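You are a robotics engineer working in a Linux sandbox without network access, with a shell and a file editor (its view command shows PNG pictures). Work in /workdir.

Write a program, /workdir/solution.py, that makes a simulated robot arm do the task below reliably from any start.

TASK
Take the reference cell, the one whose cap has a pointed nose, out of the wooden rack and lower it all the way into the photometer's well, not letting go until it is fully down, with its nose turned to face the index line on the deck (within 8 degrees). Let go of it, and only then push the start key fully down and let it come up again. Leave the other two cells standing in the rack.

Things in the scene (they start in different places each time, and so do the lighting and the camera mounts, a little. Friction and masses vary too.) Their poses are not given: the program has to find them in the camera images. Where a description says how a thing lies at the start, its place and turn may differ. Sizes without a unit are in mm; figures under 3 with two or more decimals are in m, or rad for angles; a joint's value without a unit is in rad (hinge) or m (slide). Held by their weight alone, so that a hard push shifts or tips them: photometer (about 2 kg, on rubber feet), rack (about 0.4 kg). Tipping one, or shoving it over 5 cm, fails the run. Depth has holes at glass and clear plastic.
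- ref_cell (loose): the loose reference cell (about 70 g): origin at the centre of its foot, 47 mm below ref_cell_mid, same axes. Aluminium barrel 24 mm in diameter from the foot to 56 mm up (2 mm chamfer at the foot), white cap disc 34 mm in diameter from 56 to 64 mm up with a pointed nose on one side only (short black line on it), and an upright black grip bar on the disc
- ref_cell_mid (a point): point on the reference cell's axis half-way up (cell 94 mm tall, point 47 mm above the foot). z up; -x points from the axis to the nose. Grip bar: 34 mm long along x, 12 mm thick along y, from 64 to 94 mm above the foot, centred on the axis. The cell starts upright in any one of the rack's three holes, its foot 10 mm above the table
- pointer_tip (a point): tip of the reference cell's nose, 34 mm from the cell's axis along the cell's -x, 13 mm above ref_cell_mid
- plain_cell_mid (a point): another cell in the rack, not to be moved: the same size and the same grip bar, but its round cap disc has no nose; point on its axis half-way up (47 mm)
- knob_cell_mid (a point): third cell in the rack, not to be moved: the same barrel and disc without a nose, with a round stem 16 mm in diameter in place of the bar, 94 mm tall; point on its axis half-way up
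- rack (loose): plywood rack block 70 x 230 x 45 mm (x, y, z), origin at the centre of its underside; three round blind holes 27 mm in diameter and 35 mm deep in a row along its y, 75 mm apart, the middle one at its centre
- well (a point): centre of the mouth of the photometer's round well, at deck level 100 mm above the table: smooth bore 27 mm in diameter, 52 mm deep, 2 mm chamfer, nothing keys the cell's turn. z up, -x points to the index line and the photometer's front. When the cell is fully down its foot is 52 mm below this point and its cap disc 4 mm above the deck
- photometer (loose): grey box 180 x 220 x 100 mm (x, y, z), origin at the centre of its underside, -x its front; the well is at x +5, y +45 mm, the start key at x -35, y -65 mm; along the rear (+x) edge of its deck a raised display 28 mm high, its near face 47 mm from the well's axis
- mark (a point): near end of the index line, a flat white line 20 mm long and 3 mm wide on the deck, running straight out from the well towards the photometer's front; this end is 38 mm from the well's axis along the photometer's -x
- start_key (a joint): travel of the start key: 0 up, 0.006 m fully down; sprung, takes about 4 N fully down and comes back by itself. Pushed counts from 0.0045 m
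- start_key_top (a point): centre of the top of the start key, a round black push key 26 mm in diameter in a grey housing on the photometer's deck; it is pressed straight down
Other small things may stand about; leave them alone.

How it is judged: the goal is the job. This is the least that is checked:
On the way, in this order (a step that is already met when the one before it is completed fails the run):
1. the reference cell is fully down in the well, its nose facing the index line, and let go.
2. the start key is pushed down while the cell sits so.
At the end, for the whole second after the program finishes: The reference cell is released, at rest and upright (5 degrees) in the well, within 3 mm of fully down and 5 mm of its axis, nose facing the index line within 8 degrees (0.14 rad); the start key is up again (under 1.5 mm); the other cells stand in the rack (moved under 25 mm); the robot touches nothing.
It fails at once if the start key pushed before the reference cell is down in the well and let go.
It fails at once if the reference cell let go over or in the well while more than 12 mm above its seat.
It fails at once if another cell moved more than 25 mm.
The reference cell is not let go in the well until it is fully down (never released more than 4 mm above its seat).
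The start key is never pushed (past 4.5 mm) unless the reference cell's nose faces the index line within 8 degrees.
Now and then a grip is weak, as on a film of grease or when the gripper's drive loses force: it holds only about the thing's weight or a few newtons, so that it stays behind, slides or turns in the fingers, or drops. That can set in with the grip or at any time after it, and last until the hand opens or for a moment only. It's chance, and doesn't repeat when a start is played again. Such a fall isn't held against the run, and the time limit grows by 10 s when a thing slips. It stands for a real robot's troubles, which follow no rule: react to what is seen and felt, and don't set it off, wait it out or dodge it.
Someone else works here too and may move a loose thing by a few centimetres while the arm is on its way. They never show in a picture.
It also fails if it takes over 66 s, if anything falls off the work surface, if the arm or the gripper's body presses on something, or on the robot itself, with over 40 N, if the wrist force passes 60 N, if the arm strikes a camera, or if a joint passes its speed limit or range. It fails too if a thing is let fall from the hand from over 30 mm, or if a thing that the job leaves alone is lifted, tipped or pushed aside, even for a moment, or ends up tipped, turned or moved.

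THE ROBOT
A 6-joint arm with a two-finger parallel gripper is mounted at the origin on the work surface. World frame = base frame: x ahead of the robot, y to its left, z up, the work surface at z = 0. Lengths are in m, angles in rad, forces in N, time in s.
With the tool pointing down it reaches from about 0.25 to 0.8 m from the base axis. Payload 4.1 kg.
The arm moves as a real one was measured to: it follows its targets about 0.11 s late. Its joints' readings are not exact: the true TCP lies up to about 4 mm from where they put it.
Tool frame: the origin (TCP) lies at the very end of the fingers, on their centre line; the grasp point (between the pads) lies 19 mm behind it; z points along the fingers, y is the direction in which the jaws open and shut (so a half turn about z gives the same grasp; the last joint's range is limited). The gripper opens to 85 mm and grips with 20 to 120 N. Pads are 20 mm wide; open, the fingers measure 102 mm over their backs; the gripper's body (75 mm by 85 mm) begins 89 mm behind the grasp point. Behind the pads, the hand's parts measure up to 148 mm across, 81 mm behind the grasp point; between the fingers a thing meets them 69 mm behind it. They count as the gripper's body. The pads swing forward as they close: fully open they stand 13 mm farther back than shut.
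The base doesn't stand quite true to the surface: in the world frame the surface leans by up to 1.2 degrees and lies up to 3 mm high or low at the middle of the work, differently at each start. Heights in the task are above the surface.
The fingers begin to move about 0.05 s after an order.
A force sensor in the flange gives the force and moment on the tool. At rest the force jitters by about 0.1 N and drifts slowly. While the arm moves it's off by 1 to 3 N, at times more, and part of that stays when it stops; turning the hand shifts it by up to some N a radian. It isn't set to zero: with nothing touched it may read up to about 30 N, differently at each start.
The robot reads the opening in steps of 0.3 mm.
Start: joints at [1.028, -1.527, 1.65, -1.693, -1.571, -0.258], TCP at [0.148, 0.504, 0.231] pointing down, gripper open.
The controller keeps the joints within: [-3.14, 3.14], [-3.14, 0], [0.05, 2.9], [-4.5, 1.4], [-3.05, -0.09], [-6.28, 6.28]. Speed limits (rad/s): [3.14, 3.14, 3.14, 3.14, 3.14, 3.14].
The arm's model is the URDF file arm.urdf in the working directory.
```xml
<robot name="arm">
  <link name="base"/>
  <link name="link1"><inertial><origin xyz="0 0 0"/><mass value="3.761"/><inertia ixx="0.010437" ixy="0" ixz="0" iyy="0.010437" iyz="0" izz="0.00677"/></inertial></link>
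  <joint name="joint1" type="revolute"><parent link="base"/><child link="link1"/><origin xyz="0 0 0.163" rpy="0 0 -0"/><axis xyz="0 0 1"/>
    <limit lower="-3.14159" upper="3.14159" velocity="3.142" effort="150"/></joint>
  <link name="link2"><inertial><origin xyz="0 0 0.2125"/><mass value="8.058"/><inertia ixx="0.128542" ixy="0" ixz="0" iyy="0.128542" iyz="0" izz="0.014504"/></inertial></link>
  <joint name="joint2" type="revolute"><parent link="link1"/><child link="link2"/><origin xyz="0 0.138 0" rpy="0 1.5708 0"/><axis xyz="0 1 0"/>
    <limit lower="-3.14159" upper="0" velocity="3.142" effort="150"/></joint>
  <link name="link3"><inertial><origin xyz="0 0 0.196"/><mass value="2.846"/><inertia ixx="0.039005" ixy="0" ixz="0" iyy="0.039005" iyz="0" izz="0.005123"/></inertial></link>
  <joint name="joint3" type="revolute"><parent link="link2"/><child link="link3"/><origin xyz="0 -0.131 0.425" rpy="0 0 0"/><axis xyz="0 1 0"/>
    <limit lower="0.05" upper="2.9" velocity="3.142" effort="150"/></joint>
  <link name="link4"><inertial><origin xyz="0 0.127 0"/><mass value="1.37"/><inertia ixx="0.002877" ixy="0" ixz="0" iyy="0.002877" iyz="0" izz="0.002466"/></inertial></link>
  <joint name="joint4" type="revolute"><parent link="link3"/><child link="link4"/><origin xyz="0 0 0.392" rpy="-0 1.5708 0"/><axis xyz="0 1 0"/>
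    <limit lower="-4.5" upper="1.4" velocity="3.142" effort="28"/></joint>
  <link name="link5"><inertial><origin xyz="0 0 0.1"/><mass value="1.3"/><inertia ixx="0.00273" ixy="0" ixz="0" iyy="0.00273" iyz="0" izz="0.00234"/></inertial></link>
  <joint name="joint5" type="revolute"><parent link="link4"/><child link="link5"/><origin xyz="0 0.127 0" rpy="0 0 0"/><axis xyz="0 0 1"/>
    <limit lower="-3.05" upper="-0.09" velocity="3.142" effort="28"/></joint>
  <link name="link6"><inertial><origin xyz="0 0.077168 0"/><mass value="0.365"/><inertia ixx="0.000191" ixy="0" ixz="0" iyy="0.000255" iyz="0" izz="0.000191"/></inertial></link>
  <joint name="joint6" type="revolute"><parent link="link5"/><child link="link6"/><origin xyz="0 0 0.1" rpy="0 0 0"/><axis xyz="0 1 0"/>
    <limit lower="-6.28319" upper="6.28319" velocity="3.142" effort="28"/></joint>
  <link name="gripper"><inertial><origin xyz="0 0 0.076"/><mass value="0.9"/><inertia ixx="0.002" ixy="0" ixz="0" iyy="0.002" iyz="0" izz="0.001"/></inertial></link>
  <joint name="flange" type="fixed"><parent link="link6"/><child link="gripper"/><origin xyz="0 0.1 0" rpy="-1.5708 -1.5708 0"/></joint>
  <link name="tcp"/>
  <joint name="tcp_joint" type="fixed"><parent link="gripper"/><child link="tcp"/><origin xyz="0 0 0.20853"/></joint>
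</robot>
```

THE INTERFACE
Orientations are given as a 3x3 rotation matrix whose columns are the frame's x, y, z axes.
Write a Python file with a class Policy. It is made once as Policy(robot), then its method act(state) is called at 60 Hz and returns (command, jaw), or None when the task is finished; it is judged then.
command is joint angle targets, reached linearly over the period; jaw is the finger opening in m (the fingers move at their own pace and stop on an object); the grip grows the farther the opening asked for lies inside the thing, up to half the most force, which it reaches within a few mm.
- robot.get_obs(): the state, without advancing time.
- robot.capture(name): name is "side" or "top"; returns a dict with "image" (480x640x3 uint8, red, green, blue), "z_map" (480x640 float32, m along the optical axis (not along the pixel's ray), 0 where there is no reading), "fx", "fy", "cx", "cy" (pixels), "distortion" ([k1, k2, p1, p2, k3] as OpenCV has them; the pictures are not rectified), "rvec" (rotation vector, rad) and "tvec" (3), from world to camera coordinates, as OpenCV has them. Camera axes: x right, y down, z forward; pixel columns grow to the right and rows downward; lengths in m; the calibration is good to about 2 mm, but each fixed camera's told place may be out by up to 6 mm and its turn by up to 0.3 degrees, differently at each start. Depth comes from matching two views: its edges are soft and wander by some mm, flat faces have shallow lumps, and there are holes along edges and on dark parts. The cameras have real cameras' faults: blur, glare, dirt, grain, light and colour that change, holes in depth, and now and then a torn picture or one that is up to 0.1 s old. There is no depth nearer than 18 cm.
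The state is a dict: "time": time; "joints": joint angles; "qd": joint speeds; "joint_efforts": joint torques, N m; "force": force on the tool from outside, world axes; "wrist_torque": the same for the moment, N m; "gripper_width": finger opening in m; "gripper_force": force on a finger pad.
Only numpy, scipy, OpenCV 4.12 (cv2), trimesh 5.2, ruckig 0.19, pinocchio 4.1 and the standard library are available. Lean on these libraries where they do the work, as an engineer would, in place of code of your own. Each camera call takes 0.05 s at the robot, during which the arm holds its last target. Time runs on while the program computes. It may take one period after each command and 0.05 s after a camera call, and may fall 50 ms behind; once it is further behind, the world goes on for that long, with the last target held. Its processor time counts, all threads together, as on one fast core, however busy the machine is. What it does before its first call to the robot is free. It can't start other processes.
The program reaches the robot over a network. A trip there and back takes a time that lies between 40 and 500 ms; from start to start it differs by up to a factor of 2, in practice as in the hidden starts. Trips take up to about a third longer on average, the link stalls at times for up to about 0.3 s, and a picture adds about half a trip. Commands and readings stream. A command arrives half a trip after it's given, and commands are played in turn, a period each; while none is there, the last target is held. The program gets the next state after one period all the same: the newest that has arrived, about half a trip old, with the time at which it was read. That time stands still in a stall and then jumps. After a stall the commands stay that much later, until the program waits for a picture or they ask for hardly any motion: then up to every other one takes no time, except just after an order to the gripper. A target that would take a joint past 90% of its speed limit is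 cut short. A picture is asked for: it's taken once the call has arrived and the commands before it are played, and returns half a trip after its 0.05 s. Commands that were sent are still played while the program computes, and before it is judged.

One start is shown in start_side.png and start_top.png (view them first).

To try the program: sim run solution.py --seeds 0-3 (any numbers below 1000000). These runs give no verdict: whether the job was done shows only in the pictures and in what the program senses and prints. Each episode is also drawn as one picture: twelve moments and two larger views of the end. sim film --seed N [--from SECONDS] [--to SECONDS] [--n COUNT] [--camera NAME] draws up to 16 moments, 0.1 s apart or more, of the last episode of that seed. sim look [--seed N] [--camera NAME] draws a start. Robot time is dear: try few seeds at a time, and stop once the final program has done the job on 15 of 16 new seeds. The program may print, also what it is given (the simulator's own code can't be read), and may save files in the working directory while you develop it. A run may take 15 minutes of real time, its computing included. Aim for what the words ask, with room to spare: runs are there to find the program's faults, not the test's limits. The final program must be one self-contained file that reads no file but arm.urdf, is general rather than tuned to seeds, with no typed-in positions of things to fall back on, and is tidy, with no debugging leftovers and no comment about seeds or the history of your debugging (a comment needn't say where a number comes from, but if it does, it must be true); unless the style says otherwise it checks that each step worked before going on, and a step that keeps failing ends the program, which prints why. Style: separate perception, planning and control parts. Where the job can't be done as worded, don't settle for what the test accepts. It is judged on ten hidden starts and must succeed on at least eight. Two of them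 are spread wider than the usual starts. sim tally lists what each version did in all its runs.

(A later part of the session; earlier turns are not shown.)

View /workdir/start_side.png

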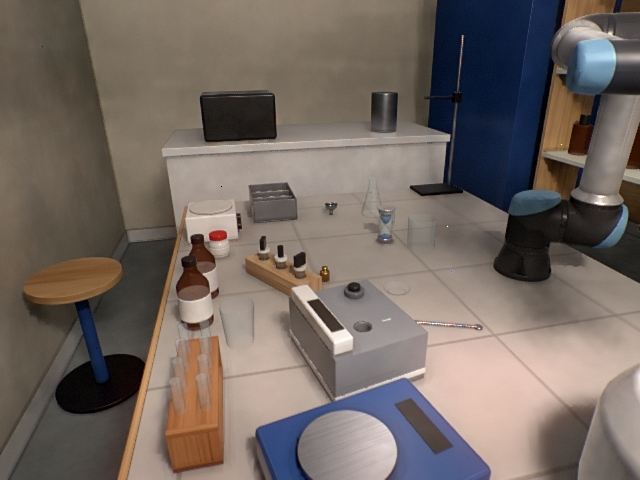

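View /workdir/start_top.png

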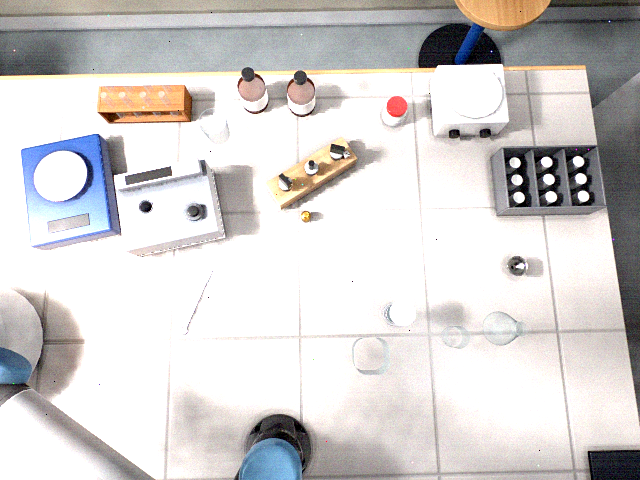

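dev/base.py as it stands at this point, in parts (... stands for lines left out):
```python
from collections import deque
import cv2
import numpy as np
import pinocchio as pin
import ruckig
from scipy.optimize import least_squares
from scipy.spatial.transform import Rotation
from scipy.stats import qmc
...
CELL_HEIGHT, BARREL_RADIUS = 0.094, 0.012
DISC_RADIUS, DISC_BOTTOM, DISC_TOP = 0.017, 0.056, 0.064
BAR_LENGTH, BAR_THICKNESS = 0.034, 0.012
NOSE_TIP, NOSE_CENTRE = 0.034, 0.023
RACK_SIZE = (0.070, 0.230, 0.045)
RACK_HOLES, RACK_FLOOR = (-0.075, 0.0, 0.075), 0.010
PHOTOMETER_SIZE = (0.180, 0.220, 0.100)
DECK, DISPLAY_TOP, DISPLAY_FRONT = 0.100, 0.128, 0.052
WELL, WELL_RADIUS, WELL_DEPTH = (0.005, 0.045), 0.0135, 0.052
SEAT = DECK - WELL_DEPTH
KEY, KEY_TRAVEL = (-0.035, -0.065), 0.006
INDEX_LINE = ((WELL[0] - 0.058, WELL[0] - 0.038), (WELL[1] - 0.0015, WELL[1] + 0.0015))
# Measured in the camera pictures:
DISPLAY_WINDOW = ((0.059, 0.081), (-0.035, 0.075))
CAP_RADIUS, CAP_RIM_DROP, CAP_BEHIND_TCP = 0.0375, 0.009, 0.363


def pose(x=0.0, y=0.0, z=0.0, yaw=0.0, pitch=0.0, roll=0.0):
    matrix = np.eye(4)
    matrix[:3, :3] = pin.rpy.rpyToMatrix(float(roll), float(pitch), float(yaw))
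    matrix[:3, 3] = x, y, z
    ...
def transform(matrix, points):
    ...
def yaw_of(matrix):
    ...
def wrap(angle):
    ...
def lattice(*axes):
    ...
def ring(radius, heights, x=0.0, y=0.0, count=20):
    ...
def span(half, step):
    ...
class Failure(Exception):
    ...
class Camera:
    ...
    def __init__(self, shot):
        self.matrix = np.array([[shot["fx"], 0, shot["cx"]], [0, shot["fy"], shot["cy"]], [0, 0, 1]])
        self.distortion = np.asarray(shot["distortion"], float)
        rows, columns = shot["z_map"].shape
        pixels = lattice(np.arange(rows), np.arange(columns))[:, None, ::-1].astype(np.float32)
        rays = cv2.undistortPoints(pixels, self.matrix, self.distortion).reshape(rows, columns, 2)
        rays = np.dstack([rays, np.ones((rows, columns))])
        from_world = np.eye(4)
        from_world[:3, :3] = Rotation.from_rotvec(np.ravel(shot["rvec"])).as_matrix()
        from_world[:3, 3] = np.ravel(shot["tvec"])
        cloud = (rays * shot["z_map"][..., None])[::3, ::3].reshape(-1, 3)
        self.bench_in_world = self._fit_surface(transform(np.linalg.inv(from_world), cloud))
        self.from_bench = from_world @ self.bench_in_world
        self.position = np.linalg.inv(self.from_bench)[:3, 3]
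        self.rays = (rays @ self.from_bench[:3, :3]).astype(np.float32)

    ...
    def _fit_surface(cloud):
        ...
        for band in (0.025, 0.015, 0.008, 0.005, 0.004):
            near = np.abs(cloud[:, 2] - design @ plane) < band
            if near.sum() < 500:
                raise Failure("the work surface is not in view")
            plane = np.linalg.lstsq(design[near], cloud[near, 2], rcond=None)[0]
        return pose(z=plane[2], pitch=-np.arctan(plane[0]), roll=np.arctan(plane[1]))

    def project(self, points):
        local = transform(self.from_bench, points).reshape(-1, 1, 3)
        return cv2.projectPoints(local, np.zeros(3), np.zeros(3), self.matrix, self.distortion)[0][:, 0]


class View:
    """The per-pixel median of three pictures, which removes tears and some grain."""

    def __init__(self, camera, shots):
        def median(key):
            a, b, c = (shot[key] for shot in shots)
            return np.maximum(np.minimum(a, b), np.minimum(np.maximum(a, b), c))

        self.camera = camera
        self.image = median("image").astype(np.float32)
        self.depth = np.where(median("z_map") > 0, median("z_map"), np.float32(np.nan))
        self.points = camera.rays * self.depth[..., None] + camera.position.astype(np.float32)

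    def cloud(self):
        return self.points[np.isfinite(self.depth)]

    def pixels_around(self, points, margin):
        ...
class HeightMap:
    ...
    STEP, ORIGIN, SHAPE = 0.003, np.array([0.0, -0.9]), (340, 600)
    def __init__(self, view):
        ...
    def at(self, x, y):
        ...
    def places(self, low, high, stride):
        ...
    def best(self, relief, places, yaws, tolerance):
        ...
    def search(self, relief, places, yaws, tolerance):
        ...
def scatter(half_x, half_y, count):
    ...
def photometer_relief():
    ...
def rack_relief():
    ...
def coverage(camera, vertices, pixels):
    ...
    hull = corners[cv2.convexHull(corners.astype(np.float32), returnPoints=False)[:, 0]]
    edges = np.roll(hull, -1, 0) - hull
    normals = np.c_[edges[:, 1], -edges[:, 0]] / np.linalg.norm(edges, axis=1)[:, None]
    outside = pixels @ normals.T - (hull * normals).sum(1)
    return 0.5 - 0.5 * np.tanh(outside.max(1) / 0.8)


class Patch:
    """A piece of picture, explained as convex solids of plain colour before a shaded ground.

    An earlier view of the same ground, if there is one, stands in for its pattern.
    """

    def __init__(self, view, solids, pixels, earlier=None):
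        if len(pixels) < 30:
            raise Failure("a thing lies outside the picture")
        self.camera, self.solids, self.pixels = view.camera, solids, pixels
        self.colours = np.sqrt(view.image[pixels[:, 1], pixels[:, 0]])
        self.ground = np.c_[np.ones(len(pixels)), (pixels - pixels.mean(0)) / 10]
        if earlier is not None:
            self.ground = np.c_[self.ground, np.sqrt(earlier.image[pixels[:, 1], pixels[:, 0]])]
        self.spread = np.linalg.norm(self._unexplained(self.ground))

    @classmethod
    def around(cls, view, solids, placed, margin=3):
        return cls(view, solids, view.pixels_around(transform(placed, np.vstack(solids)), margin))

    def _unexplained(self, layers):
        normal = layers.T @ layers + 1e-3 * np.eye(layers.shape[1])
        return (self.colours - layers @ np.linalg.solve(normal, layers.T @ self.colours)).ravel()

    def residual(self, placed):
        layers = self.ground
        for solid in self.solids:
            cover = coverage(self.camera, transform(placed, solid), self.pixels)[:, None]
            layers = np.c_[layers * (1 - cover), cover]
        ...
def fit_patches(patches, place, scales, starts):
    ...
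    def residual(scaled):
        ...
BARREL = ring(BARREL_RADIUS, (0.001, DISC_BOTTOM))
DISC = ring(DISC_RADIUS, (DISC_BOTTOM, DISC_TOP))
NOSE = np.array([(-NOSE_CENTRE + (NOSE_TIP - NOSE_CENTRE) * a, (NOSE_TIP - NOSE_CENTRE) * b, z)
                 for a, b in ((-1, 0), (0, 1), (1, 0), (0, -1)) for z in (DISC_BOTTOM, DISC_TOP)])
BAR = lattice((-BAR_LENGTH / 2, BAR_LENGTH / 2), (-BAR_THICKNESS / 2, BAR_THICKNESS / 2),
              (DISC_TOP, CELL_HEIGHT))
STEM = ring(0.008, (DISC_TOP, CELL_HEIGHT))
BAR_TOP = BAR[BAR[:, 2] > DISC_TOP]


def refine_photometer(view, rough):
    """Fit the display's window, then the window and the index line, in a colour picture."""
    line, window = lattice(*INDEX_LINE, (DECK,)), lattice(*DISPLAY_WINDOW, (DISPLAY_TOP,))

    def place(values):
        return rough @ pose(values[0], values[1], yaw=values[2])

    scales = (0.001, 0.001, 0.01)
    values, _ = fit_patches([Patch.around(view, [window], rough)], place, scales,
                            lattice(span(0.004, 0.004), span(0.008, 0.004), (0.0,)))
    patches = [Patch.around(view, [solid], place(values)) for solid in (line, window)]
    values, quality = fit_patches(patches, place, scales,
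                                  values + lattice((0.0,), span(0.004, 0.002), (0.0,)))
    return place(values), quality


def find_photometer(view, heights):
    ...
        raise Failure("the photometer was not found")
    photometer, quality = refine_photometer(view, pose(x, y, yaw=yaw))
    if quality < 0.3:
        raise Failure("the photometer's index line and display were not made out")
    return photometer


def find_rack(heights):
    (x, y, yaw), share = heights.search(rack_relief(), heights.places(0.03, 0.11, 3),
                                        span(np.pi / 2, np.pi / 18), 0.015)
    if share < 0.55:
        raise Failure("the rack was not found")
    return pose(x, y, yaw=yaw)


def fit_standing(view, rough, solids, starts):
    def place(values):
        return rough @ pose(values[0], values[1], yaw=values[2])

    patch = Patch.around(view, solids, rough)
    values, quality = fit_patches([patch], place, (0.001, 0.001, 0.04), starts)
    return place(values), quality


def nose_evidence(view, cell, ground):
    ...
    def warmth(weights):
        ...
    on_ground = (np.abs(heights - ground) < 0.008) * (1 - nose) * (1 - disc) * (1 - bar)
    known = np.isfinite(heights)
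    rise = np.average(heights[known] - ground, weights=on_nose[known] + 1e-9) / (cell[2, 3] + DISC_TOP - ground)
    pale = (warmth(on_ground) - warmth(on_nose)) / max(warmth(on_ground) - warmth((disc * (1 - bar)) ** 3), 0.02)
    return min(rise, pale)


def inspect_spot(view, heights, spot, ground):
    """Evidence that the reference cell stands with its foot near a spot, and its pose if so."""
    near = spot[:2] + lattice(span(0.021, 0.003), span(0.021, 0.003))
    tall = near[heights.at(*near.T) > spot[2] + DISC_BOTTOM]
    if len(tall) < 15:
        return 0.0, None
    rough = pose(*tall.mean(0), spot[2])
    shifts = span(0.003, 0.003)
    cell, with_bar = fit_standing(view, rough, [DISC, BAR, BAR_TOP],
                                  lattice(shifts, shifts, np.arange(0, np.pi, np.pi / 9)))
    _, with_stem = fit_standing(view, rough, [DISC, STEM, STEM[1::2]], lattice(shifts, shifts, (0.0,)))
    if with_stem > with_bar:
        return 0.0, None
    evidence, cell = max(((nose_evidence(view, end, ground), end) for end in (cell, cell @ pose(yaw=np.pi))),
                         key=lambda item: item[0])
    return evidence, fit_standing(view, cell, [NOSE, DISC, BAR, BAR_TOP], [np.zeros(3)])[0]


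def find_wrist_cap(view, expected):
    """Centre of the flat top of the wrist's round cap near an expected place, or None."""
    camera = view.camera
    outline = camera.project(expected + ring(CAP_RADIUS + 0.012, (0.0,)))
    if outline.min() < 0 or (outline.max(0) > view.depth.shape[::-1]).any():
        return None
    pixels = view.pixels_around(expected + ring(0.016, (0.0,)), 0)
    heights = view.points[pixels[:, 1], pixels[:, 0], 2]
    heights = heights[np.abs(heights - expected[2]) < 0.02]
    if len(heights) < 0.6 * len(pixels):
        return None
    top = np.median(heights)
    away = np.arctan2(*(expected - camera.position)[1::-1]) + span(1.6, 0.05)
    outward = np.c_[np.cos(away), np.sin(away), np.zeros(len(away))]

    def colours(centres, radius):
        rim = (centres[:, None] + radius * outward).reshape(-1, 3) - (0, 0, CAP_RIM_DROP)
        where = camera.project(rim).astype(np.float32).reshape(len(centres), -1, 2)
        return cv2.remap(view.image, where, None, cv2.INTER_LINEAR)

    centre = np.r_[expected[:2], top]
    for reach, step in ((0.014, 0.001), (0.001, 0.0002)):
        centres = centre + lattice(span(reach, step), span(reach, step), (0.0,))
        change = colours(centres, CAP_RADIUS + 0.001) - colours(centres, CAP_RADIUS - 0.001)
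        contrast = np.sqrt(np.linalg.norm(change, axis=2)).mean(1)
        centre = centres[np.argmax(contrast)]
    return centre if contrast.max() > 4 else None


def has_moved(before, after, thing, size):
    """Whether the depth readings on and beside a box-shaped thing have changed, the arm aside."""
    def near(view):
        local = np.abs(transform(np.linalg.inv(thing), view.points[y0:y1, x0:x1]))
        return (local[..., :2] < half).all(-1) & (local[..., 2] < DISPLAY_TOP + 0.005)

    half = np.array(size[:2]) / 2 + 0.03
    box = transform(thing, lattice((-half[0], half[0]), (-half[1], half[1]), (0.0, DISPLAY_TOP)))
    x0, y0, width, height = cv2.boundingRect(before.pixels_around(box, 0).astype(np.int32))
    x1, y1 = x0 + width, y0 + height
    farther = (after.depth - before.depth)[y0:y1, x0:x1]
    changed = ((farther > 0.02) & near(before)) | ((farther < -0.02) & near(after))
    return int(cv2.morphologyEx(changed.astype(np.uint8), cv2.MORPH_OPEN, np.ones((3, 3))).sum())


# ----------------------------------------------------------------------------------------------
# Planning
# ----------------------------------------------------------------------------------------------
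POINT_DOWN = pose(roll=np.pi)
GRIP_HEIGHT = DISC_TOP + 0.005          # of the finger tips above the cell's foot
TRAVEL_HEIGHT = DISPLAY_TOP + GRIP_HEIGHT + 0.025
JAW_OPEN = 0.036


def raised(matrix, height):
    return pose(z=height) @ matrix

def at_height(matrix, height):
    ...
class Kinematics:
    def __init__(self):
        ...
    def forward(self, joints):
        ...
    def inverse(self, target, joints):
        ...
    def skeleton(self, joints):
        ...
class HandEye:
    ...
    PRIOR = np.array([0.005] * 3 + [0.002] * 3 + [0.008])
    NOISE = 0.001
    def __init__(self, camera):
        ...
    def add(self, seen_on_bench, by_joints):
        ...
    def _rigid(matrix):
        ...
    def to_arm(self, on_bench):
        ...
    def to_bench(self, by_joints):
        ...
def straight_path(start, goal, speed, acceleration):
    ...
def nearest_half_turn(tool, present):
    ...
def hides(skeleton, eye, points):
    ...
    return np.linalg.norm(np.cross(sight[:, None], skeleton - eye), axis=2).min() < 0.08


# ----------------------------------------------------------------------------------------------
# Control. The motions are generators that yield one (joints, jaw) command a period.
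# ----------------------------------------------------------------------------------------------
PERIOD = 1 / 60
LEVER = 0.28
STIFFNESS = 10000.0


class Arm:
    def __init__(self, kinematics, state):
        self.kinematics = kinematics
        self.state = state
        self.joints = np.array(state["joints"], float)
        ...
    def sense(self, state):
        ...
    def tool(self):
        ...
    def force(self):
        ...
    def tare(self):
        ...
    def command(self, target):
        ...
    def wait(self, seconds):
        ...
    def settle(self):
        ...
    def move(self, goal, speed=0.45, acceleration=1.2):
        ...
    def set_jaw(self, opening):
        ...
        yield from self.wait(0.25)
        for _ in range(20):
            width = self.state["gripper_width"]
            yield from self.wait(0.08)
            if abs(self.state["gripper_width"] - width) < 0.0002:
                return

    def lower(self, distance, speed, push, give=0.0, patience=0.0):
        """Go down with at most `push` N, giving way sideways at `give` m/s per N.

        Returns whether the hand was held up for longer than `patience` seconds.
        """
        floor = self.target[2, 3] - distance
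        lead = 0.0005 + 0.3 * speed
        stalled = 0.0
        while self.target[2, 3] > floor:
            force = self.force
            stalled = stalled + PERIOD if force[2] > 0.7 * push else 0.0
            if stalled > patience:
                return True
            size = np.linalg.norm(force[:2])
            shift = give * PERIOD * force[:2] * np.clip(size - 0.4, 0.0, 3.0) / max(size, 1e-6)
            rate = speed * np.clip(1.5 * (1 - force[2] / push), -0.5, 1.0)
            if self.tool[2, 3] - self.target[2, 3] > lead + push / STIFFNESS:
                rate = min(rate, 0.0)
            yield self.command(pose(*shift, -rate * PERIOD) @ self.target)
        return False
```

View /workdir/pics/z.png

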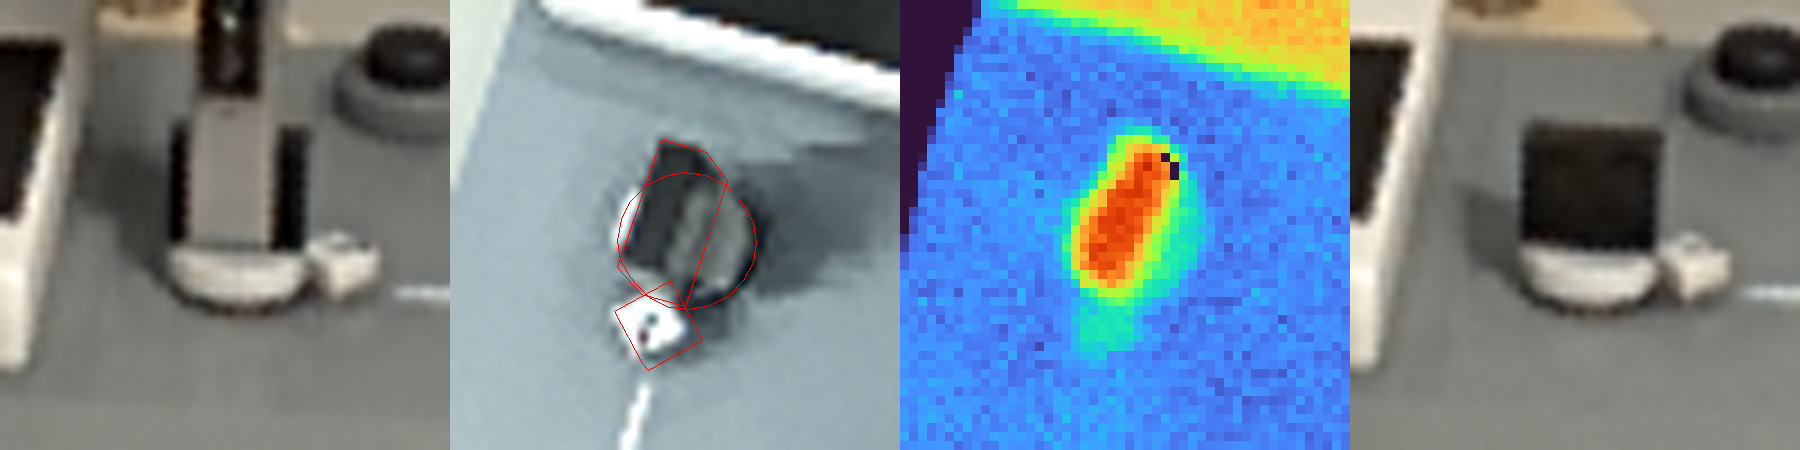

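```bash
cd /workdir; python - <<'E'
s=open('dev/base.py').read()
def between(a,b,new):
    global s
    i=s.index(a); j=s.index(b,i) if b else len(s); s=s[:i]+new+s[j:]
between("class Patch","    def _unexplained",'''class Patch:
    """A piece of picture, explained as convex solids of plain colour before a shaded ground.

    `earlier` is a view that shows the ground's pattern; `channel` is one more image to explain.
    """

    def __init__(self, view, solids, placed, hidden=None, earlier=None, channel=None):
        pixels = view.pixels_around(transform(placed, np.vstack(solids)), 3)
        if hidden is not None:
            pixels = pixels[~hidden[pixels[:, 1], pixels[:, 0]]]
        if len(pixels) < 30:
            raise Failure("a thing is out of the camera's sight")
        at = pixels[:, 1], pixels[:, 0]
        self.camera, self.solids, self.pixels = view.camera, solids, pixels
        self.colours = np.sqrt(view.image[at])
        self.ground = np.c_[np.ones(len(pixels)), (pixels - pixels.mean(0)) / 10]
        if earlier is not None:
            self.ground = np.c_[self.ground, np.sqrt(earlier.image[at])]
        if channel is not None:
            self.colours = np.c_[self.colours, channel[at]]
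        self.spread = np.linalg.norm(self._unexplained(self.ground)) + 1e-6

''')
s=s.replace("Patch.around(view, solids, rough)","Patch(view, solids, rough)")
between("def refine_photometer","def find_rack",'''def find_photometer(view, heights, near=None):
    """Find the box in the heights, then fit its display window and index line in the colours."""
    if near is None:
        places, yaws = heights.places(0.09, 0.11, 3), span(np.pi, np.pi / 18)
    else:
        places = near[:2, 3] + lattice(span(0.06, 0.006), span(0.06, 0.006))
        yaws = yaw_of(near) + span(0.3, 0.1)
    (x, y, yaw), share = heights.search(photometer_relief(), places, yaws, 0.015)
    if share < 0.55:
        raise Failure("the photometer was not found")

    def place(values):
        return pose(x, y, yaw=yaw) @ pose(values[0], values[1], yaw=values[2])

    def patch(solid, values):
        return Patch(view, [solid], place(values), hidden=view.points[..., 2] > solid[0, 2] + 0.008)

    line, window = lattice(*INDEX_LINE, (DECK,)), lattice(*DISPLAY_WINDOW, (DISPLAY_TOP,))
    scales = (0.001, 0.001, 0.01)
    values, _ = fit_patches([patch(window, np.zeros(3))], place, scales,
                            lattice(span(0.004, 0.004), span(0.012, 0.004), span(0.05, 0.05)))
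    values, quality = fit_patches([patch(window, values), patch(line, values)], place, scales,
                                  values + lattice((0.0,), span(0.004, 0.002), (0.0,)))
    if quality < 0.35:
        raise Failure("the photometer's index line and display were not made out")
    return place(values)


''')
between("def find_wrist_cap","def find_wrist_cap",'''def behind_fingers(view, tool):
    """Mask of the pixels that the fingers may cover."""
    fingers = lattice((-0.012, 0.012), (-0.017, 0.017), (-0.07, 0.001))
    mask = np.zeros(view.depth.shape, bool)
    mask[tuple(view.pixels_around(transform(tool, fingers), 0)[:, ::-1].T)] = True
    return mask


def measure_held_cell(view, earlier, expected, tool):
    """Pose of the cell between the fingers, where it can slide and swing in one plane only."""
    hinge = pose(z=(DISC_TOP + CELL_HEIGHT) / 2)

    def place(values):
        return expected @ hinge @ pose(x=values[0], z=values[1], pitch=values[2]) @ np.linalg.inv(hinge)

    local = transform(np.linalg.inv(expected), view.points)
    in_plane = (np.abs(local[..., 1]) < 0.028) & (view.points[..., 2] > DISPLAY_TOP + 0.005)
    silhouette = np.where(np.isnan(view.depth), 0.2, in_plane).astype(np.float32)
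    across = np.cross((0, 0, 1), transform(np.linalg.inv(expected), view.camera.position))
    across /= np.linalg.norm(across)
    side, height = lattice(span(0.018, 0.004), np.arange(-0.018, 0.045, 0.004)).T
    probes = side[:, None] * across + height[:, None] * (0, 0, 1)
    inside = (np.abs(side) < BARREL_RADIUS - 0.001) & (height > -0.005)
    candidates = lattice(span(0.018, 0.003), np.arange(-0.027, 0.007, 0.003), span(0.72, 0.08))
    where = view.camera.project(np.vstack([transform(place(values), probes) for values in candidates]))
    seen = cv2.remap(silhouette, where.astype(np.float32).reshape(len(candidates), -1, 2), None, cv2.INTER_LINEAR)
    match = seen[:, inside].mean(1) - seen[:, ~inside].mean(1)
    if match.max() < 0.5:
        raise Failure("the cell was not seen between the fingers")
    start = candidates[np.argmax(match)]
    patch = Patch(view, [BARREL, NOSE, DISC, BAR], place(start), behind_fingers(view, tool), earlier, 2 * silhouette)
    values, _ = fit_patches([patch], place, (0.001, 0.001, 0.02),
                            start + lattice(span(0.003, 0.003), span(0.003, 0.003), span(0.06, 0.06)))
    return place(values)


def measure_seated_cell(view, earlier, photometer, tool):
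    """How far the cell in the well stands above its seat and is turned from the index line."""
    seat = photometer @ pose(*WELL, SEAT)

    def place(values):
        return seat @ pose(x=values[0], z=values[1], yaw=values[2])

    patch = Patch(view, [NOSE, DISC, BAR], seat, behind_fingers(view, tool), earlier)
    (_, height, turn), quality = fit_patches([patch], place, (0.001, 0.001, 0.04),
                                             lattice((0.0,), np.arange(0, 0.02, 0.002), span(0.3, 0.15)))
    if quality < 0.4:
        raise Failure("the cell was not seen in the well")
    return height, turn


''')
between("def has_moved","# ------",'''def has_moved(before, after, thing, size, hand):
    """Whether depth readings on and beside a box-shaped thing have changed, the hand aside."""
    half = np.array(size[:2]) / 2 + 0.03
    box = transform(thing, lattice((-half[0], half[0]), (-half[1], half[1]), (0.0, DISPLAY_TOP)))
    left, top, width, height = cv2.boundingRect(before.pixels_around(box, 0).astype(np.int32))
    region = np.s_[top:top + height, left:left + width]

    def near(view):
        local = np.abs(transform(np.linalg.inv(thing), view.points[region]))
        return (local[..., :2] < half).all(-1) & (local[..., 2] < DISPLAY_TOP + 0.005)

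    farther = after.depth[region] - before.depth[region]
    off_hand = np.linalg.norm(after.points[region][..., :2] - hand[:2, 3], axis=-1) > 0.08
    changed = ((farther > 0.015) & near(before)) | ((farther < -0.015) & near(after) & off_hand)
    count = cv2.morphologyEx(changed.astype(np.uint8), cv2.MORPH_OPEN, np.ones((3, 3))).sum()
    return count > 40


''')
s=s.replace("DISPLAY_TOP + GRIP_HEIGHT + 0.025","DISPLAY_TOP + GRIP_HEIGHT + 0.030")
between("def hides","# ------",'''def clear_viewpoint(kinematics, joints, hand_eye, eye, points):
    """The nearest resting pose in which the arm keeps out of the lines of sight to some points."""
    here = hand_eye.to_bench(kinematics.forward(joints))
    sight = (points - eye) / np.linalg.norm(points - eye, axis=1)[:, None]
    options = []
    for radius, bearing in lattice((0.32, 0.42), np.radians(np.arange(-75, 46, 10))):
        rest = pose(radius * np.cos(bearing), radius * np.sin(bearing), TRAVEL_HEIGHT, yaw_of(here)) @ POINT_DOWN
        skeleton = kinematics.skeleton(kinematics.inverse(hand_eye.to_arm(rest), joints))
        gap = np.linalg.norm(np.cross(sight[:, None], skeleton - eye), axis=2).min()
        options.append((np.linalg.norm(rest[:3, 3] - here[:3, 3]) + 50 * max(0.075 - gap, 0.0), rest))
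    return min(options, key=lambda option: option[0])[1]


class MouthSearch:
    """Belief about where the well lies, from the depths at which the cell's foot was stopped.

    The two chamfers form a cone, so the foot goes the deeper the nearer it is to the axis.
    """

    CLEARANCE, CHAMFERS, STEP = WELL_RADIUS - BARREL_RADIUS, 0.004, 0.0005

    def __init__(self):
        self.axis = span(0.009, self.STEP)
        self.places = lattice(self.axis, self.axis)
        self.height_errors = span(0.006, self.STEP)
        self.belief = np.outer(np.exp(-0.5 * (self.places ** 2).sum(1) / 0.0025 ** 2),
                               np.exp(-0.5 * (self.height_errors / 0.0015) ** 2) + 0.02)

    def stopped_at(self, offset):
        miss = np.linalg.norm(self.places - offset[:2], axis=1)
        depth = np.clip(self.CLEARANCE + self.CHAMFERS - miss, 0.0, self.CHAMFERS)
        surprise = (offset[2] + depth[:, None] - self.height_errors) / 0.0005
        self.belief *= (np.exp(-0.5 * surprise ** 2) + 0.02) * np.where(miss > self.CLEARANCE, 1.0, 0.01)[:, None]

    def best_guess(self):
        chance = self.belief.sum(1).reshape(len(self.axis), -1)
        return self.places[np.argmax(cv2.GaussianBlur(chance, (0, 0), 0.001 / self.STEP))]


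''')
s=s.replace("STIFFNESS = 10000.0\n","")
between("    def lower(",None,'''    def lower(self, distance, speed, limit, give=0.0):
        """Go down until pushed back with `limit` N, giving way sideways at `give` m/s per N.

        Returns the tool pose at which that happened, or None. The target never runs far ahead
        of the readings, which bounds the force whatever the link's delay.
        """
        floor = self.target[2, 3] - distance
        lead = 0.0003 + 0.2 * speed
        deadline = self.state["time"] + 3 * distance / speed + 1.5
        while self.tool[2, 3] > floor + 0.0005:
            force = self.force
            if force[2] > limit:
                stop = self.tool
                yield self.command(stop)
                return stop
            if self.state["time"] > deadline:
                raise Failure("the arm does not follow its targets")
            size = np.linalg.norm(force[:2])
            shift = give * PERIOD * force[:2] * np.clip(size - 0.5, 0.0, 3.0) / max(size, 1e-6)
            drop = np.clip(self.target[2, 3] - max(floor, self.tool[2, 3] - lead), 0.0, speed * PERIOD)
            yield self.command(pose(*shift, -drop) @ self.target)
        return None


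# ----------------------------------------------------------------------------------------------
# The task
# ----------------------------------------------------------------------------------------------
class Job:
    """The steps of the job. Poses are in the top camera's bench frame unless named otherwise."""

    ATTEMPTS = 5

    def __init__(self, robot, kinematics, arm):
        self.robot, self.kinematics, self.arm = robot, kinematics, arm
        self.cameras = {}
        self.hand_eye = None
        self.top = self.side = self.heights = None
        self.photometer = self.photometer_from_side = self.rack = None
        self.grip = None
        self.has_picked = False

    def run(self):
        yield from self.persist(self.place_cell, "placing the cell")
        yield from self.persist(self.press_key, "pushing the start key")

    def persist(self, step, name):
        for _ in range(self.ATTEMPTS):
            try:
                return (yield from step())
            except Failure as failure:
                print(f"{self.arm.state['time']:.1f} s: {name}: {failure}")
                yield from self.withdraw()
        raise Failure(f"{name} failed {self.ATTEMPTS} times")

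    # Looking

    def look(self, name):
        shots = [self.robot.capture(name) for _ in range(3)]
        if name not in self.cameras:
            self.cameras[name] = Camera(shots[0])
        return View(self.cameras[name], shots)

    def survey(self):
        """Find the photometer in both cameras, with the arm out of their way."""
        if self.photometer is not None:
            things = [(self.photometer, PHOTOMETER_SIZE), (self.rack, RACK_SIZE)]
            points = np.vstack([transform(thing, lattice(*(span(s / 2, s / 2) for s in size[:2]), (DECK,)))
                                for thing, size in things if thing is not None])
            yield from self.go(clear_viewpoint(self.kinematics, self.arm.joints, self.hand_eye,
                                               self.cameras["top"].position, points))
            yield from self.arm.settle()
        self.top, self.side = self.look("top"), self.look("side")
        self.hand_eye = self.hand_eye or HandEye(self.top.camera)
        self.heights = HeightMap(self.top)
        self.photometer = find_photometer(self.top, self.heights)
        self.photometer_from_side = find_photometer(self.side, HeightMap(self.side), self.photometer)

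    def follow_photometer(self, side):
        """Whether the photometer has been moved; if so, its pose is brought up to date."""
        if not has_moved(self.side, side, self.photometer_from_side, PHOTOMETER_SIZE, self.here):
            return False
        found = find_photometer(side, HeightMap(side), self.photometer_from_side)
        motion = np.linalg.inv(self.photometer_from_side) @ found
        self.side = side
        if np.linalg.norm(motion[:3, 3]) < 0.002 and abs(yaw_of(motion)) < 0.02:
            return False
        print(f"{self.arm.state['time']:.1f} s: the photometer has been moved")
        self.photometer, self.photometer_from_side = self.photometer @ motion, found
        return True

    def seen_from_side(self, on_bench):
        return self.photometer_from_side @ np.linalg.inv(self.photometer) @ on_bench

    def sight_cap(self, top):
        cap = self.arm.tool @ pose(z=-CAP_BEHIND_TCP)
        seen = find_wrist_cap(top, self.hand_eye.to_bench(cap)[:3, 3])
        if seen is not None:
            self.hand_eye.add(seen, cap[:3, 3])

    def calibrate_near_well(self):
        """Show the wrist cap to the top camera as near above the well as it can be seen."""
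        camera = self.cameras["top"]
        well = transform(self.photometer, (*WELL, TRAVEL_HEIGHT + CAP_BEHIND_TCP))
        while not camera.sees(well + ring(CAP_RADIUS + 0.03, (0.0,))):
            well[:2] += 0.05 * (camera.position[:2] - well[:2])
        yield from self.go(pose(*well[:2], TRAVEL_HEIGHT, yaw_of(self.here)) @ POINT_DOWN)
        yield from self.arm.settle()
        self.sight_cap(self.look("top"))

    def find_cell(self):
        self.rack = find_rack(self.heights)
        spots = [inspect_spot(self.top, self.heights, transform(self.rack, (0, y, RACK_FLOOR)), RACK_SIZE[2])
                 for y in RACK_HOLES]
        evidence, cell = max(spots, key=lambda spot: spot[0])
        if evidence < 0.4:
            raise Failure("the reference cell was not found")
        return cell

    # Moving

    @property
    def here(self):
        return self.hand_eye.to_bench(self.arm.tool)

    @property
    def holding(self):
        return self.grip is not None and self.arm.state["gripper_width"] > BAR_THICKNESS / 3

    def go(self, goal, *limits):
        yield from self.arm.move(self.hand_eye.to_arm(goal), *limits)

    def get_ready_to_feel(self):
        yield from self.arm.settle()
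        yield from self.arm.wait(0.12)
        self.arm.tare()

    def withdraw(self):
        if not self.holding:
            self.grip = None
            yield from self.arm.set_jaw(JAW_OPEN)
        if self.hand_eye is not None:
            yield from self.rise()

    def rise(self):
        """Straight up to the travel height, gently at first."""
        start = self.hand_eye.to_bench(self.arm.target)
        if start[2, 3] < TRAVEL_HEIGHT - 0.06:
            yield from self.go(raised(start, 0.045), 0.1, 0.5)
        yield from self.go(at_height(start, TRAVEL_HEIGHT), 0.3, 1.0)

    def check_hold(self):
        if not self.holding:
            raise Failure("the cell has slipped out of the fingers")

    # The steps

    def place_cell(self):
        yield from self.survey()
        if not self.holding:
            cell = self.find_cell()
            if not self.hand_eye.rows:
                yield from self.calibrate_near_well()
            yield from self.pick(cell)
        yield from self.enter_well()
        yield from self.seat_and_release()

    def pick(self, cell):
        def check_unmoved(top):
            for before, after in ((self.top, top), (self.side, self.look("side"))):
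                if has_moved(before, after, self.rack, RACK_SIZE, self.here):
                    raise Failure("something has been moved at the rack")

        grasp = nearest_half_turn(cell @ pose(z=GRIP_HEIGHT) @ POINT_DOWN, self.here)
        bar = CELL_HEIGHT - GRIP_HEIGHT
        self.arm.jaw = JAW_OPEN
        yield from self.go(at_height(grasp, TRAVEL_HEIGHT))
        yield from self.go(raised(grasp, bar + 0.02))
        yield from self.arm.settle()
        top = self.look("top")
        self.sight_cap(top)
        check_unmoved(top)
        for height, distance in ((bar + 0.004, 0.008), (0.003, 0.003)):
            yield from self.go(raised(grasp, height), 0.06, 0.5)
            yield from self.get_ready_to_feel()
            if (yield from self.arm.lower(distance, 0.01, 4.0)) is not None:
                raise Failure("the fingers met something on the way down")
        check_unmoved(self.look("top"))
        yield from self.arm.set_jaw(0.0)
        if not BAR_THICKNESS / 2 < self.arm.state["gripper_width"] < BAR_THICKNESS + 0.002:
            raise Failure("the fingers did not close on the grip bar")
        self.grip = np.linalg.inv(cell) @ grasp
        self.has_picked = True
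        yield from self.rise()
        self.check_hold()

    def over_well(self, height, offset=(0.0, 0.0)):
        """The tool pose that holds the cell true to the well with its foot above the deck."""
        return self.photometer @ pose(*np.add(WELL, offset), DECK + height) @ self.grip

    def foot_offset(self, tool):
        """Where a pose of the arm puts the cell's foot, from the centre of the well's mouth."""
        cell = self.hand_eye.to_bench(tool) @ np.linalg.inv(self.grip)
        return transform(np.linalg.inv(self.photometer), cell[:3, 3]) - (*WELL, DECK)

    def line_up(self):
        """Hold the cell over the well and see from the side how it sits in the fingers."""
        for _ in range(4):
            yield from self.go(self.over_well(TRAVEL_HEIGHT - GRIP_HEIGHT - DECK), 0.4, 1.0)
            yield from self.arm.settle()
            self.check_hold()
            side = self.look("side")
            if self.follow_photometer(side):
                continue
            tool = self.seen_from_side(self.here)
            expected = tool @ np.linalg.inv(self.grip)
            slip = np.linalg.inv(expected) @ measure_held_cell(side, self.side, expected, tool)
            if abs(slip[0, 2]) < 0.05 and np.linalg.norm(slip[:3, 3]) < 0.006:
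                self.grip = pose(x=-transform(slip, (0, 0, DISC_BOTTOM / 2))[0]) @ self.grip
                return
            print(f"{self.arm.state['time']:.1f} s: the cell has shifted in the fingers")
            self.grip = np.linalg.inv(slip) @ self.grip
        raise Failure("the cell does not stay put over the well")

    def enter_well(self):
        """Feel the way into the well's mouth, touch by touch."""
        yield from self.line_up()
        search = MouthSearch()
        height = 0.005
        for touch in range(9):
            yield from self.go(self.over_well(height, search.best_guess()), 0.12, 0.6)
            yield from self.get_ready_to_feel()
            stop = yield from self.arm.lower(height + 0.012, 0.008, 6.0, GIVE)
            self.check_hold()
            if stop is None:
                return
            offset = self.foot_offset(stop)
            search.stopped_at(offset)
            height = max(offset[2] + 0.0025, 0.001)
            yield from self.go(self.over_well(height, offset[:2]), 0.05, 0.6)
            if touch % 4 == 0 and (self.follow_photometer(self.look("side")) or touch):
                yield from self.rise()
                yield from self.line_up()
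                search, height = MouthSearch(), 0.005
        raise Failure("the cell does not go into the well")

    def seat_and_release(self):
        to_go = self.foot_offset(self.arm.target)[2] + WELL_DEPTH
        yield from self.arm.lower(to_go - 0.005, 0.014, 8.0, GIVE)
        for limit in (6.0, 12.0):
            stop = yield from self.arm.lower(0.04, 0.006, limit, GIVE)
            self.check_hold()
            yield from self.arm.settle()
            height, _ = measure_seated_cell(self.look("side"), self.side, self.photometer_from_side,
                                            self.seen_from_side(self.here))
            if stop is not None and height < 0.0025:
                break
        else:
            raise Failure("the cell sticks above its seat")
        yield from self.arm.set_jaw(JAW_OPEN)
        self.grip = None
        yield from self.go(at_height(self.here, SEAT + CELL_HEIGHT + 0.02), 0.15, 0.8)
        yield from self.go(self.over_key(0.04))
        yield from self.arm.settle()
        side = self.look("side")
        self.follow_photometer(side)
        height, turn = measure_seated_cell(side, self.side, self.photometer_from_side,
                                           self.seen_from_side(self.here))
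        if height > 0.003 or abs(turn) > 0.11:
            raise Failure("the released cell does not sit right")

    def over_key(self, height):
        return nearest_half_turn(self.photometer @ pose(*KEY, KEY_TOP + height) @ POINT_DOWN, self.here)

    def press_key(self):
        self.arm.jaw = 0.0
        yield from self.go(self.over_key(0.04))
        yield from self.arm.set_jaw(0.0)
        if self.follow_photometer(self.look("side")):
            yield from self.go(self.over_key(0.04))
        yield from self.go(self.over_key(0.005), 0.12, 0.6)
        yield from self.get_ready_to_feel()
        top = yield from self.arm.lower(0.010, 0.005, 1.0)
        bottom = yield from self.arm.lower(KEY_TRAVEL + 0.003, 0.005, 8.0)
        if top is None or bottom is None or top[2, 3] - bottom[2, 3] < KEY_TRAVEL - 0.0012:
            raise Failure("the key did not go down by its travel")
        yield from self.arm.wait(0.2)
        yield from self.arm.move(raised(top, 0.002), 0.05, 0.5)
        yield from self.get_ready_to_feel()
        again = yield from self.arm.lower(0.004, 0.004, 1.0)
        if again is None or top[2, 3] - again[2, 3] > 0.001:
            raise Failure("the key did not come up again")
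        yield from self.go(self.over_key(0.05), 0.2, 1.0)
        yield from self.arm.settle()


class Policy:
    def __init__(self, robot):
        self.robot = robot
        self.kinematics = Kinematics()
        self.arm = self.steps = None

    def act(self, state):
        if self.arm is None:
            self.arm = Arm(self.kinematics, state)
            self.steps = Job(self.robot, self.kinematics, self.arm).run()
        self.arm.sense(state)
        try:
            return next(self.steps, None)
        except Failure as failure:
            print(f"Giving up: {failure}")
            return None
''')
s=s.replace("LEVER = 0.28\n","LEVER = 0.28                            # from the force sensor to the held cell's foot\nGIVE = 0.0008                           # m/s of sideways yielding per N\n")
s=s.replace("CAP_RADIUS, CAP_RIM","KEY_TOP = 0.122\nCAP_RADIUS, CAP_RIM",1)
s=s.replace('''        rows, columns = shot["z_map"].shape
''','''        rows, columns = shot["z_map"].shape
        self.size = columns, rows
''')
between("    def project(self","class View",'''    def project(self, points):
        local = transform(self.from_bench, points)
        x, y = local[:, 0] / local[:, 2], local[:, 1] / local[:, 2]
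        k1, k2, p1, p2, k3 = self.distortion
        r2 = x * x + y * y
        radial = 1 + r2 * (k1 + r2 * (k2 + r2 * k3))
        bent = np.c_[x * radial + 2 * p1 * x * y + p2 * (r2 + 2 * x * x),
                     y * radial + 2 * p2 * x * y + p1 * (r2 + 2 * y * y)]
        return bent * np.diag(self.matrix)[:2] + self.matrix[:2, 2]

    def sees(self, points):
        pixels = self.project(points)
        return bool((pixels > 0).all() and (pixels < self.size).all())


''')
between("    outline = camera.project(expected","        return None","    if not camera.sees(expected + ring(CAP_RADIUS + 0.012, (0.0,))):\n")
open('solution.py','w').write(s)
E
cat > dev/wrap.py <<'E'


# ---- development harness ----
import pickle,time,traceback
np.set_printoptions(suppress=True,linewidth=200,precision=1)
LOG=[];SHOTS=[];JOB=[]
def T_(): return '%.1f'%JOB[0].arm.state['time']
_ji=Job.__init__
def ji(s,*a): _ji(s,*a); JOB.append(s)
Job.__init__=ji
_look=Job.look
def look(s,name):
    import sys
    v=_look(s,name); SHOTS.append(dict(name=name,by=sys._getframe(1).f_code.co_name,state=s.arm.state,image=v.image.astype(np.uint8),z_map=np.nan_to_num(v.depth),P=s.photometer,PS=s.photometer_from_side,grip=s.grip,here=None if s.hand_eye is None else s.here)); return v
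Job.look=look
_ci=Camera.__init__; FIRST=[]
def ci(s,shot): FIRST.append(shot); _ci(s,shot)
Camera.__init__=ci
def spy(name,fmt):
    f=globals()[name]
    def g(*a,**k):
        r=f(*a,**k); print(T_(),' ',name,fmt(r,*a)); return r
    globals()[name]=g
def held(r,v,e,ex,t):
    d=np.linalg.inv(ex)@r; return d[:3,3]*1e3, round(np.degrees(np.arcsin(d[0,2])),1), 'F',round(JOB[0].arm.state['gripper_force'])
spy('measure_held_cell',held)
spy('measure_seated_cell',lambda r,*a:np.array([r[0]*1e3,np.degrees(r[1])]))
spy('inspect_spot',lambda r,*a:round(float(r[0]),2))
spy('find_wrist_cap',lambda r,v,e:None if r is None else (r-e)*1e3)
_low=Arm.lower
def low(s,*a):
    r=yield from _low(s,*a); j=JOB[0]
    if r is not None: print(T_(),'  stop',j.foot_offset(r)*1e3 if j.grip is not None else j.hand_eye.to_bench(r)[2,3].round(4),s.force)
    return r
Arm.lower=low
PROBE=True
_sr=Job.seat_and_release
def sr(s):
    arm=s.arm
    if PROBE:
        yield from arm.settle(); c=[]
        for ax in (0,1):
            r=[]; d0=s.photometer[:3,ax]
            for sg in (1,-1):
                for i in range(120):
                    yield arm.command(pose(*(sg*d0*.004/60))@arm.target)
                    if sg*arm.force@d0<-1.5: break
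                r.append(s.foot_offset(arm.tool)[ax]); yield arm.command(arm.tool)
            c.append(np.mean(r)); yield from arm.move(pose(*(d0*(c[-1]-s.foot_offset(arm.target)[ax])))@arm.target); yield from arm.settle()
        print(T_(),'  TRUE',np.array(c)*1e3,'well',transform(s.photometer,(*WELL,0))*1e3,'yaw',round(np.degrees(yaw_of(s.photometer))))
    yield from _sr(s)
Job.seat_and_release=sr
_act=Policy.act
def act(s,st):
    try: c=_act(s,st)
    except Exception: print(traceback.format_exc()); c=None
    if c is not None and st['time']>74: c=None
    if c is None:
        n='/workdir/data/r_%d.pkl'%(time.time()*1000%1e9); print(T_(),n); pickle.dump((LOG,SHOTS,FIRST),open(n,'wb'))
    else: LOG.append((st,c))
    return c
Policy.act=act
E
cat solution.py dev/wrap.py > dev/v2.py.tmp; mv dev/v2.py dev/cloud.py; mv dev/v2.py.tmp dev/test.py; time sim run dev/test.py --seeds 0-3
```

```text
seed 0: stopped at 59.23 s: the program stopped with an error, or used up its computing time (59.23 s, 3.4 s of it while the program computed)
  peaks (forces smoothed over 0.04 s; joint_speed as a share of its limit): {'wrist_N': 2.88, 'joint_speed': 0.51}
  printed:
    Traceback (most recent call last):
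      File "/workdir/dev/test.py", line 1044, in act
        n='/workdir/data/r_%d.pkl'%(time.time()*1000%1e9); print(T_(),n); pickle.dump((LOG,SHOTS,FIRST),open(n,'wb'))
                                                                          ~~~~~~~~~~~^^^^^^^^^^^^^^^^^^^^^^^^^^^^^^^^
    OSError: [Errno 27] File too large
    0.0   inspect_spot 0.0
    0.0   inspect_spot 0.03
    0.0   inspect_spot 0.89
    3.9   find_wrist_cap [ 4.6 -2.   5.8]
    6.3   find_wrist_cap [-2.   2.2  0.6]
    11.2 s: placing the cell: the fingers did not close on the grip bar
    14.3   inspect_spot 0.0
    14.3   inspect_spot 0.04
    14.3   inspect_spot 0.87
    17.7   find_wrist_cap [-0.8  0.6  0.1]
    22.6 s: placing the cell: the fingers did not close on the grip bar
    25.9   inspect_spot 0.0
    25.9   inspect_spot 0.02
    25.9   inspect_spot 0.85
    29.4   find_wrist_cap [-0.6  0.4  0.2]
    34.5 s: placing the cell: the fingers did not close on the grip bar
    37.6   inspect_spot 0.0
    37.6   inspect_spot 0.03
    37.6   inspect_spot 0.93
    40.9   find_wrist_cap [-0.4  0.4  0.1]
    45.9 s: placing the cell: the fingers did not close on the grip bar
    49.1   inspect_spot 0.0
    49.1   inspect_spot 0.02
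    49.1   inspect_spot 0.9
    52.5   find_wrist_cap [-0.4  0.2  0.2]
    57.2 s: placing the cell: the fingers did not close on the grip bar
    Giving up: placing the cell failed 5 times
    59.2 /workdir/data/r_217706586.pkl
seed 1: stopped at 58.77 s: the program stopped with an error, or used up its computing time (58.77 s, 3.38 s of it while the program computed)
  peaks (forces smoothed over 0.04 s; joint_speed as a share of its limit): {'wrist_N': 1.65, 'joint_speed': 0.45}
  printed:
    Traceback (most recent call last):
      File "/workdir/dev/test.py", line 1044, in act
        n='/workdir/data/r_%d.pkl'%(time.time()*1000%1e9); print(T_(),n); pickle.dump((LOG,SHOTS,FIRST),open(n,'wb'))
                                                                          ~~~~~~~~~~~^^^^^^^^^^^^^^^^^^^^^^^^^^^^^^^^
    OSError: [Errno 27] File too large
    0.0   inspect_spot 0.67
    0.0   inspect_spot 0.0
    0.0   inspect_spot 0.22
    3.5   find_wrist_cap [-4.2  4.2  1.8]
    6.5   find_wrist_cap [-1.2  2.8 -2.8]
    11.3 s: placing the cell: the fingers did not close on the grip bar
    14.5   inspect_spot 0.74
    14.5   inspect_spot 0.76
    14.5   inspect_spot 0.22
    18.0   find_wrist_cap [ 0.   0.2 -1. ]
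    22.9 s: placing the cell: the fingers did not close on the grip bar
    26.0   inspect_spot 0.71
    26.0   inspect_spot 0.74
    26.0   inspect_spot 0.21
    29.4   find_wrist_cap [ 0.   0.  -0.6]
    34.3 s: placing the cell: the fingers did not close on the grip bar
    37.4   inspect_spot 0.7
    37.4   inspect_spot 0.0
    37.4   inspect_spot 0.21
    40.8   find_wrist_cap [-0.2  0.2 -0.3]
    45.6 s: placing the cell: the fingers did not close on the grip bar
    48.8   inspect_spot 0.74
    48.8   inspect_spot 0.0
    48.8   inspect_spot 0.22
    52.0   find_wrist_cap [ 0.   0.2 -0.4]
    56.8 s: placing the cell: the fingers did not close on the grip bar
    Giving up: placing the cell failed 5 times
    58.7 /workdir/data/r_217714189.pkl
seed 2: ran (55.42 s, 4.17 s of it while the program computed)
  peaks (forces smoothed over 0.04 s; joint_speed as a share of its limit): {'wrist_N': 15.77, 'joint_speed': 0.38}; upsets: ['photometer was moved 19 mm at 28.4 s']
  printed:
    0.0   inspect_spot 0.0
    0.0   inspect_spot 0.84
    0.0   inspect_spot 0.28
    3.8   find_wrist_cap [ 5.4 -0.6  4.4]
    6.6   find_wrist_cap [-1.   1.  -0.9]
    11.4 s: placing the cell: the fingers did not close on the grip bar
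    14.6   inspect_spot 0.0
    14.6   inspect_spot 0.86
    14.6   inspect_spot -0.02
    18.2   find_wrist_cap [-0.2  0.  -0.4]
    26.9   measure_held_cell (array([ 4.8,  0. , -1.6]), np.float64(-0.4), 'F', 61)
    29.8   stop [ 0.1 -0.1 -0.5] [-2.6 -0.4  8.7]
    30.1 s: the photometer has been moved
    32.0   measure_held_cell (array([ 0.7,  0. , -1.4]), np.float64(-0.5), 'F', 61)
    40.4   TRUE [ 0.9 -2. ] well [511.4 122.4   0. ] yaw -15
    44.4   stop [  0.9  -2.6 -52.3] [-2.4 -0.3  7.4]
    44.7   measure_seated_cell [-0.8  6.1]
    46.9 s: placing the cell: the cell was not seen in the well
    49.9   inspect_spot 0.0
    49.9   inspect_spot 0.0
    49.9   inspect_spot 0.0
    49.9 s: placing the cell: the reference cell was not found
    51.4   inspect_spot 0.0
    51.4   inspect_spot 0.0
    51.4   inspect_spot 0.11
    51.4 s: placing the cell: the reference cell was not found
    52.7   inspect_spot 0.0
    52.7   inspect_spot 0.0
    52.7   inspect_spot 0.0
    52.7 s: placing the cell: the reference cell was not found
    Giving up: placing the cell failed 5 times
    54.0 /workdir/data/r_217687977.pkl
seed 3: stopped at 66.00 s: out of time (66.0 s, 3.77 s of it while the program computed)
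  peaks (forces smoothed over 0.04 s; joint_speed as a share of its limit): {'wrist_N': 3.25, 'joint_speed': 0.37}; upsets: ['photometer was moved 25 mm at 3.2 s']
  printed:
    0.0   inspect_spot 0.0
    0.0   inspect_spot 0.69
    0.0   inspect_spot -0.02
    3.8   find_wrist_cap [ 0.8 -3.6  3.8]
    6.8   find_wrist_cap [-2.4  0.6  2.5]
    11.6 s: placing the cell: the fingers did not close on the grip bar
    14.7   inspect_spot 0.0
    14.7   inspect_spot 0.68
    14.7   inspect_spot -0.03
    18.3   find_wrist_cap [-0.6  0.2  0.8]
    22.9 s: placing the cell: the fingers did not close on the grip bar
    26.1   inspect_spot 0.0
    26.1   inspect_spot 0.69
    26.1   inspect_spot -0.03
    29.4   find_wrist_cap [-0.4  0.   0.5]
    34.1 s: placing the cell: the fingers did not close on the grip bar
    37.3   inspect_spot 0.0
    37.3   inspect_spot 0.65
    37.3   inspect_spot -0.03
    40.5   find_wrist_cap [-0.4  0.   0.4]
    45.2 s: placing the cell: the fingers did not close on the grip bar
    48.3   inspect_spot 0.0
    48.3   inspect_spot 0.7
    48.3   inspect_spot -0.02
    51.6   find_wrist_cap [-0.4  0.   0.5]
    60.3   measure_held_cell (array([ 3.3, -0. , -1.8]), np.float64(-0.9), 'F', 28)
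seed 0 drawn, picture: /workdir/pics/film_22_0.png
seed 1 drawn, picture: /workdir/pics/film_22_1.png
seed 2 drawn, picture: /workdir/pics/film_22_2.png
seed 3 drawn, picture: /workdir/pics/film_22_3.png
4 run

real	3m22.960s
user	0m0.058s
sys	0m0.026s
```

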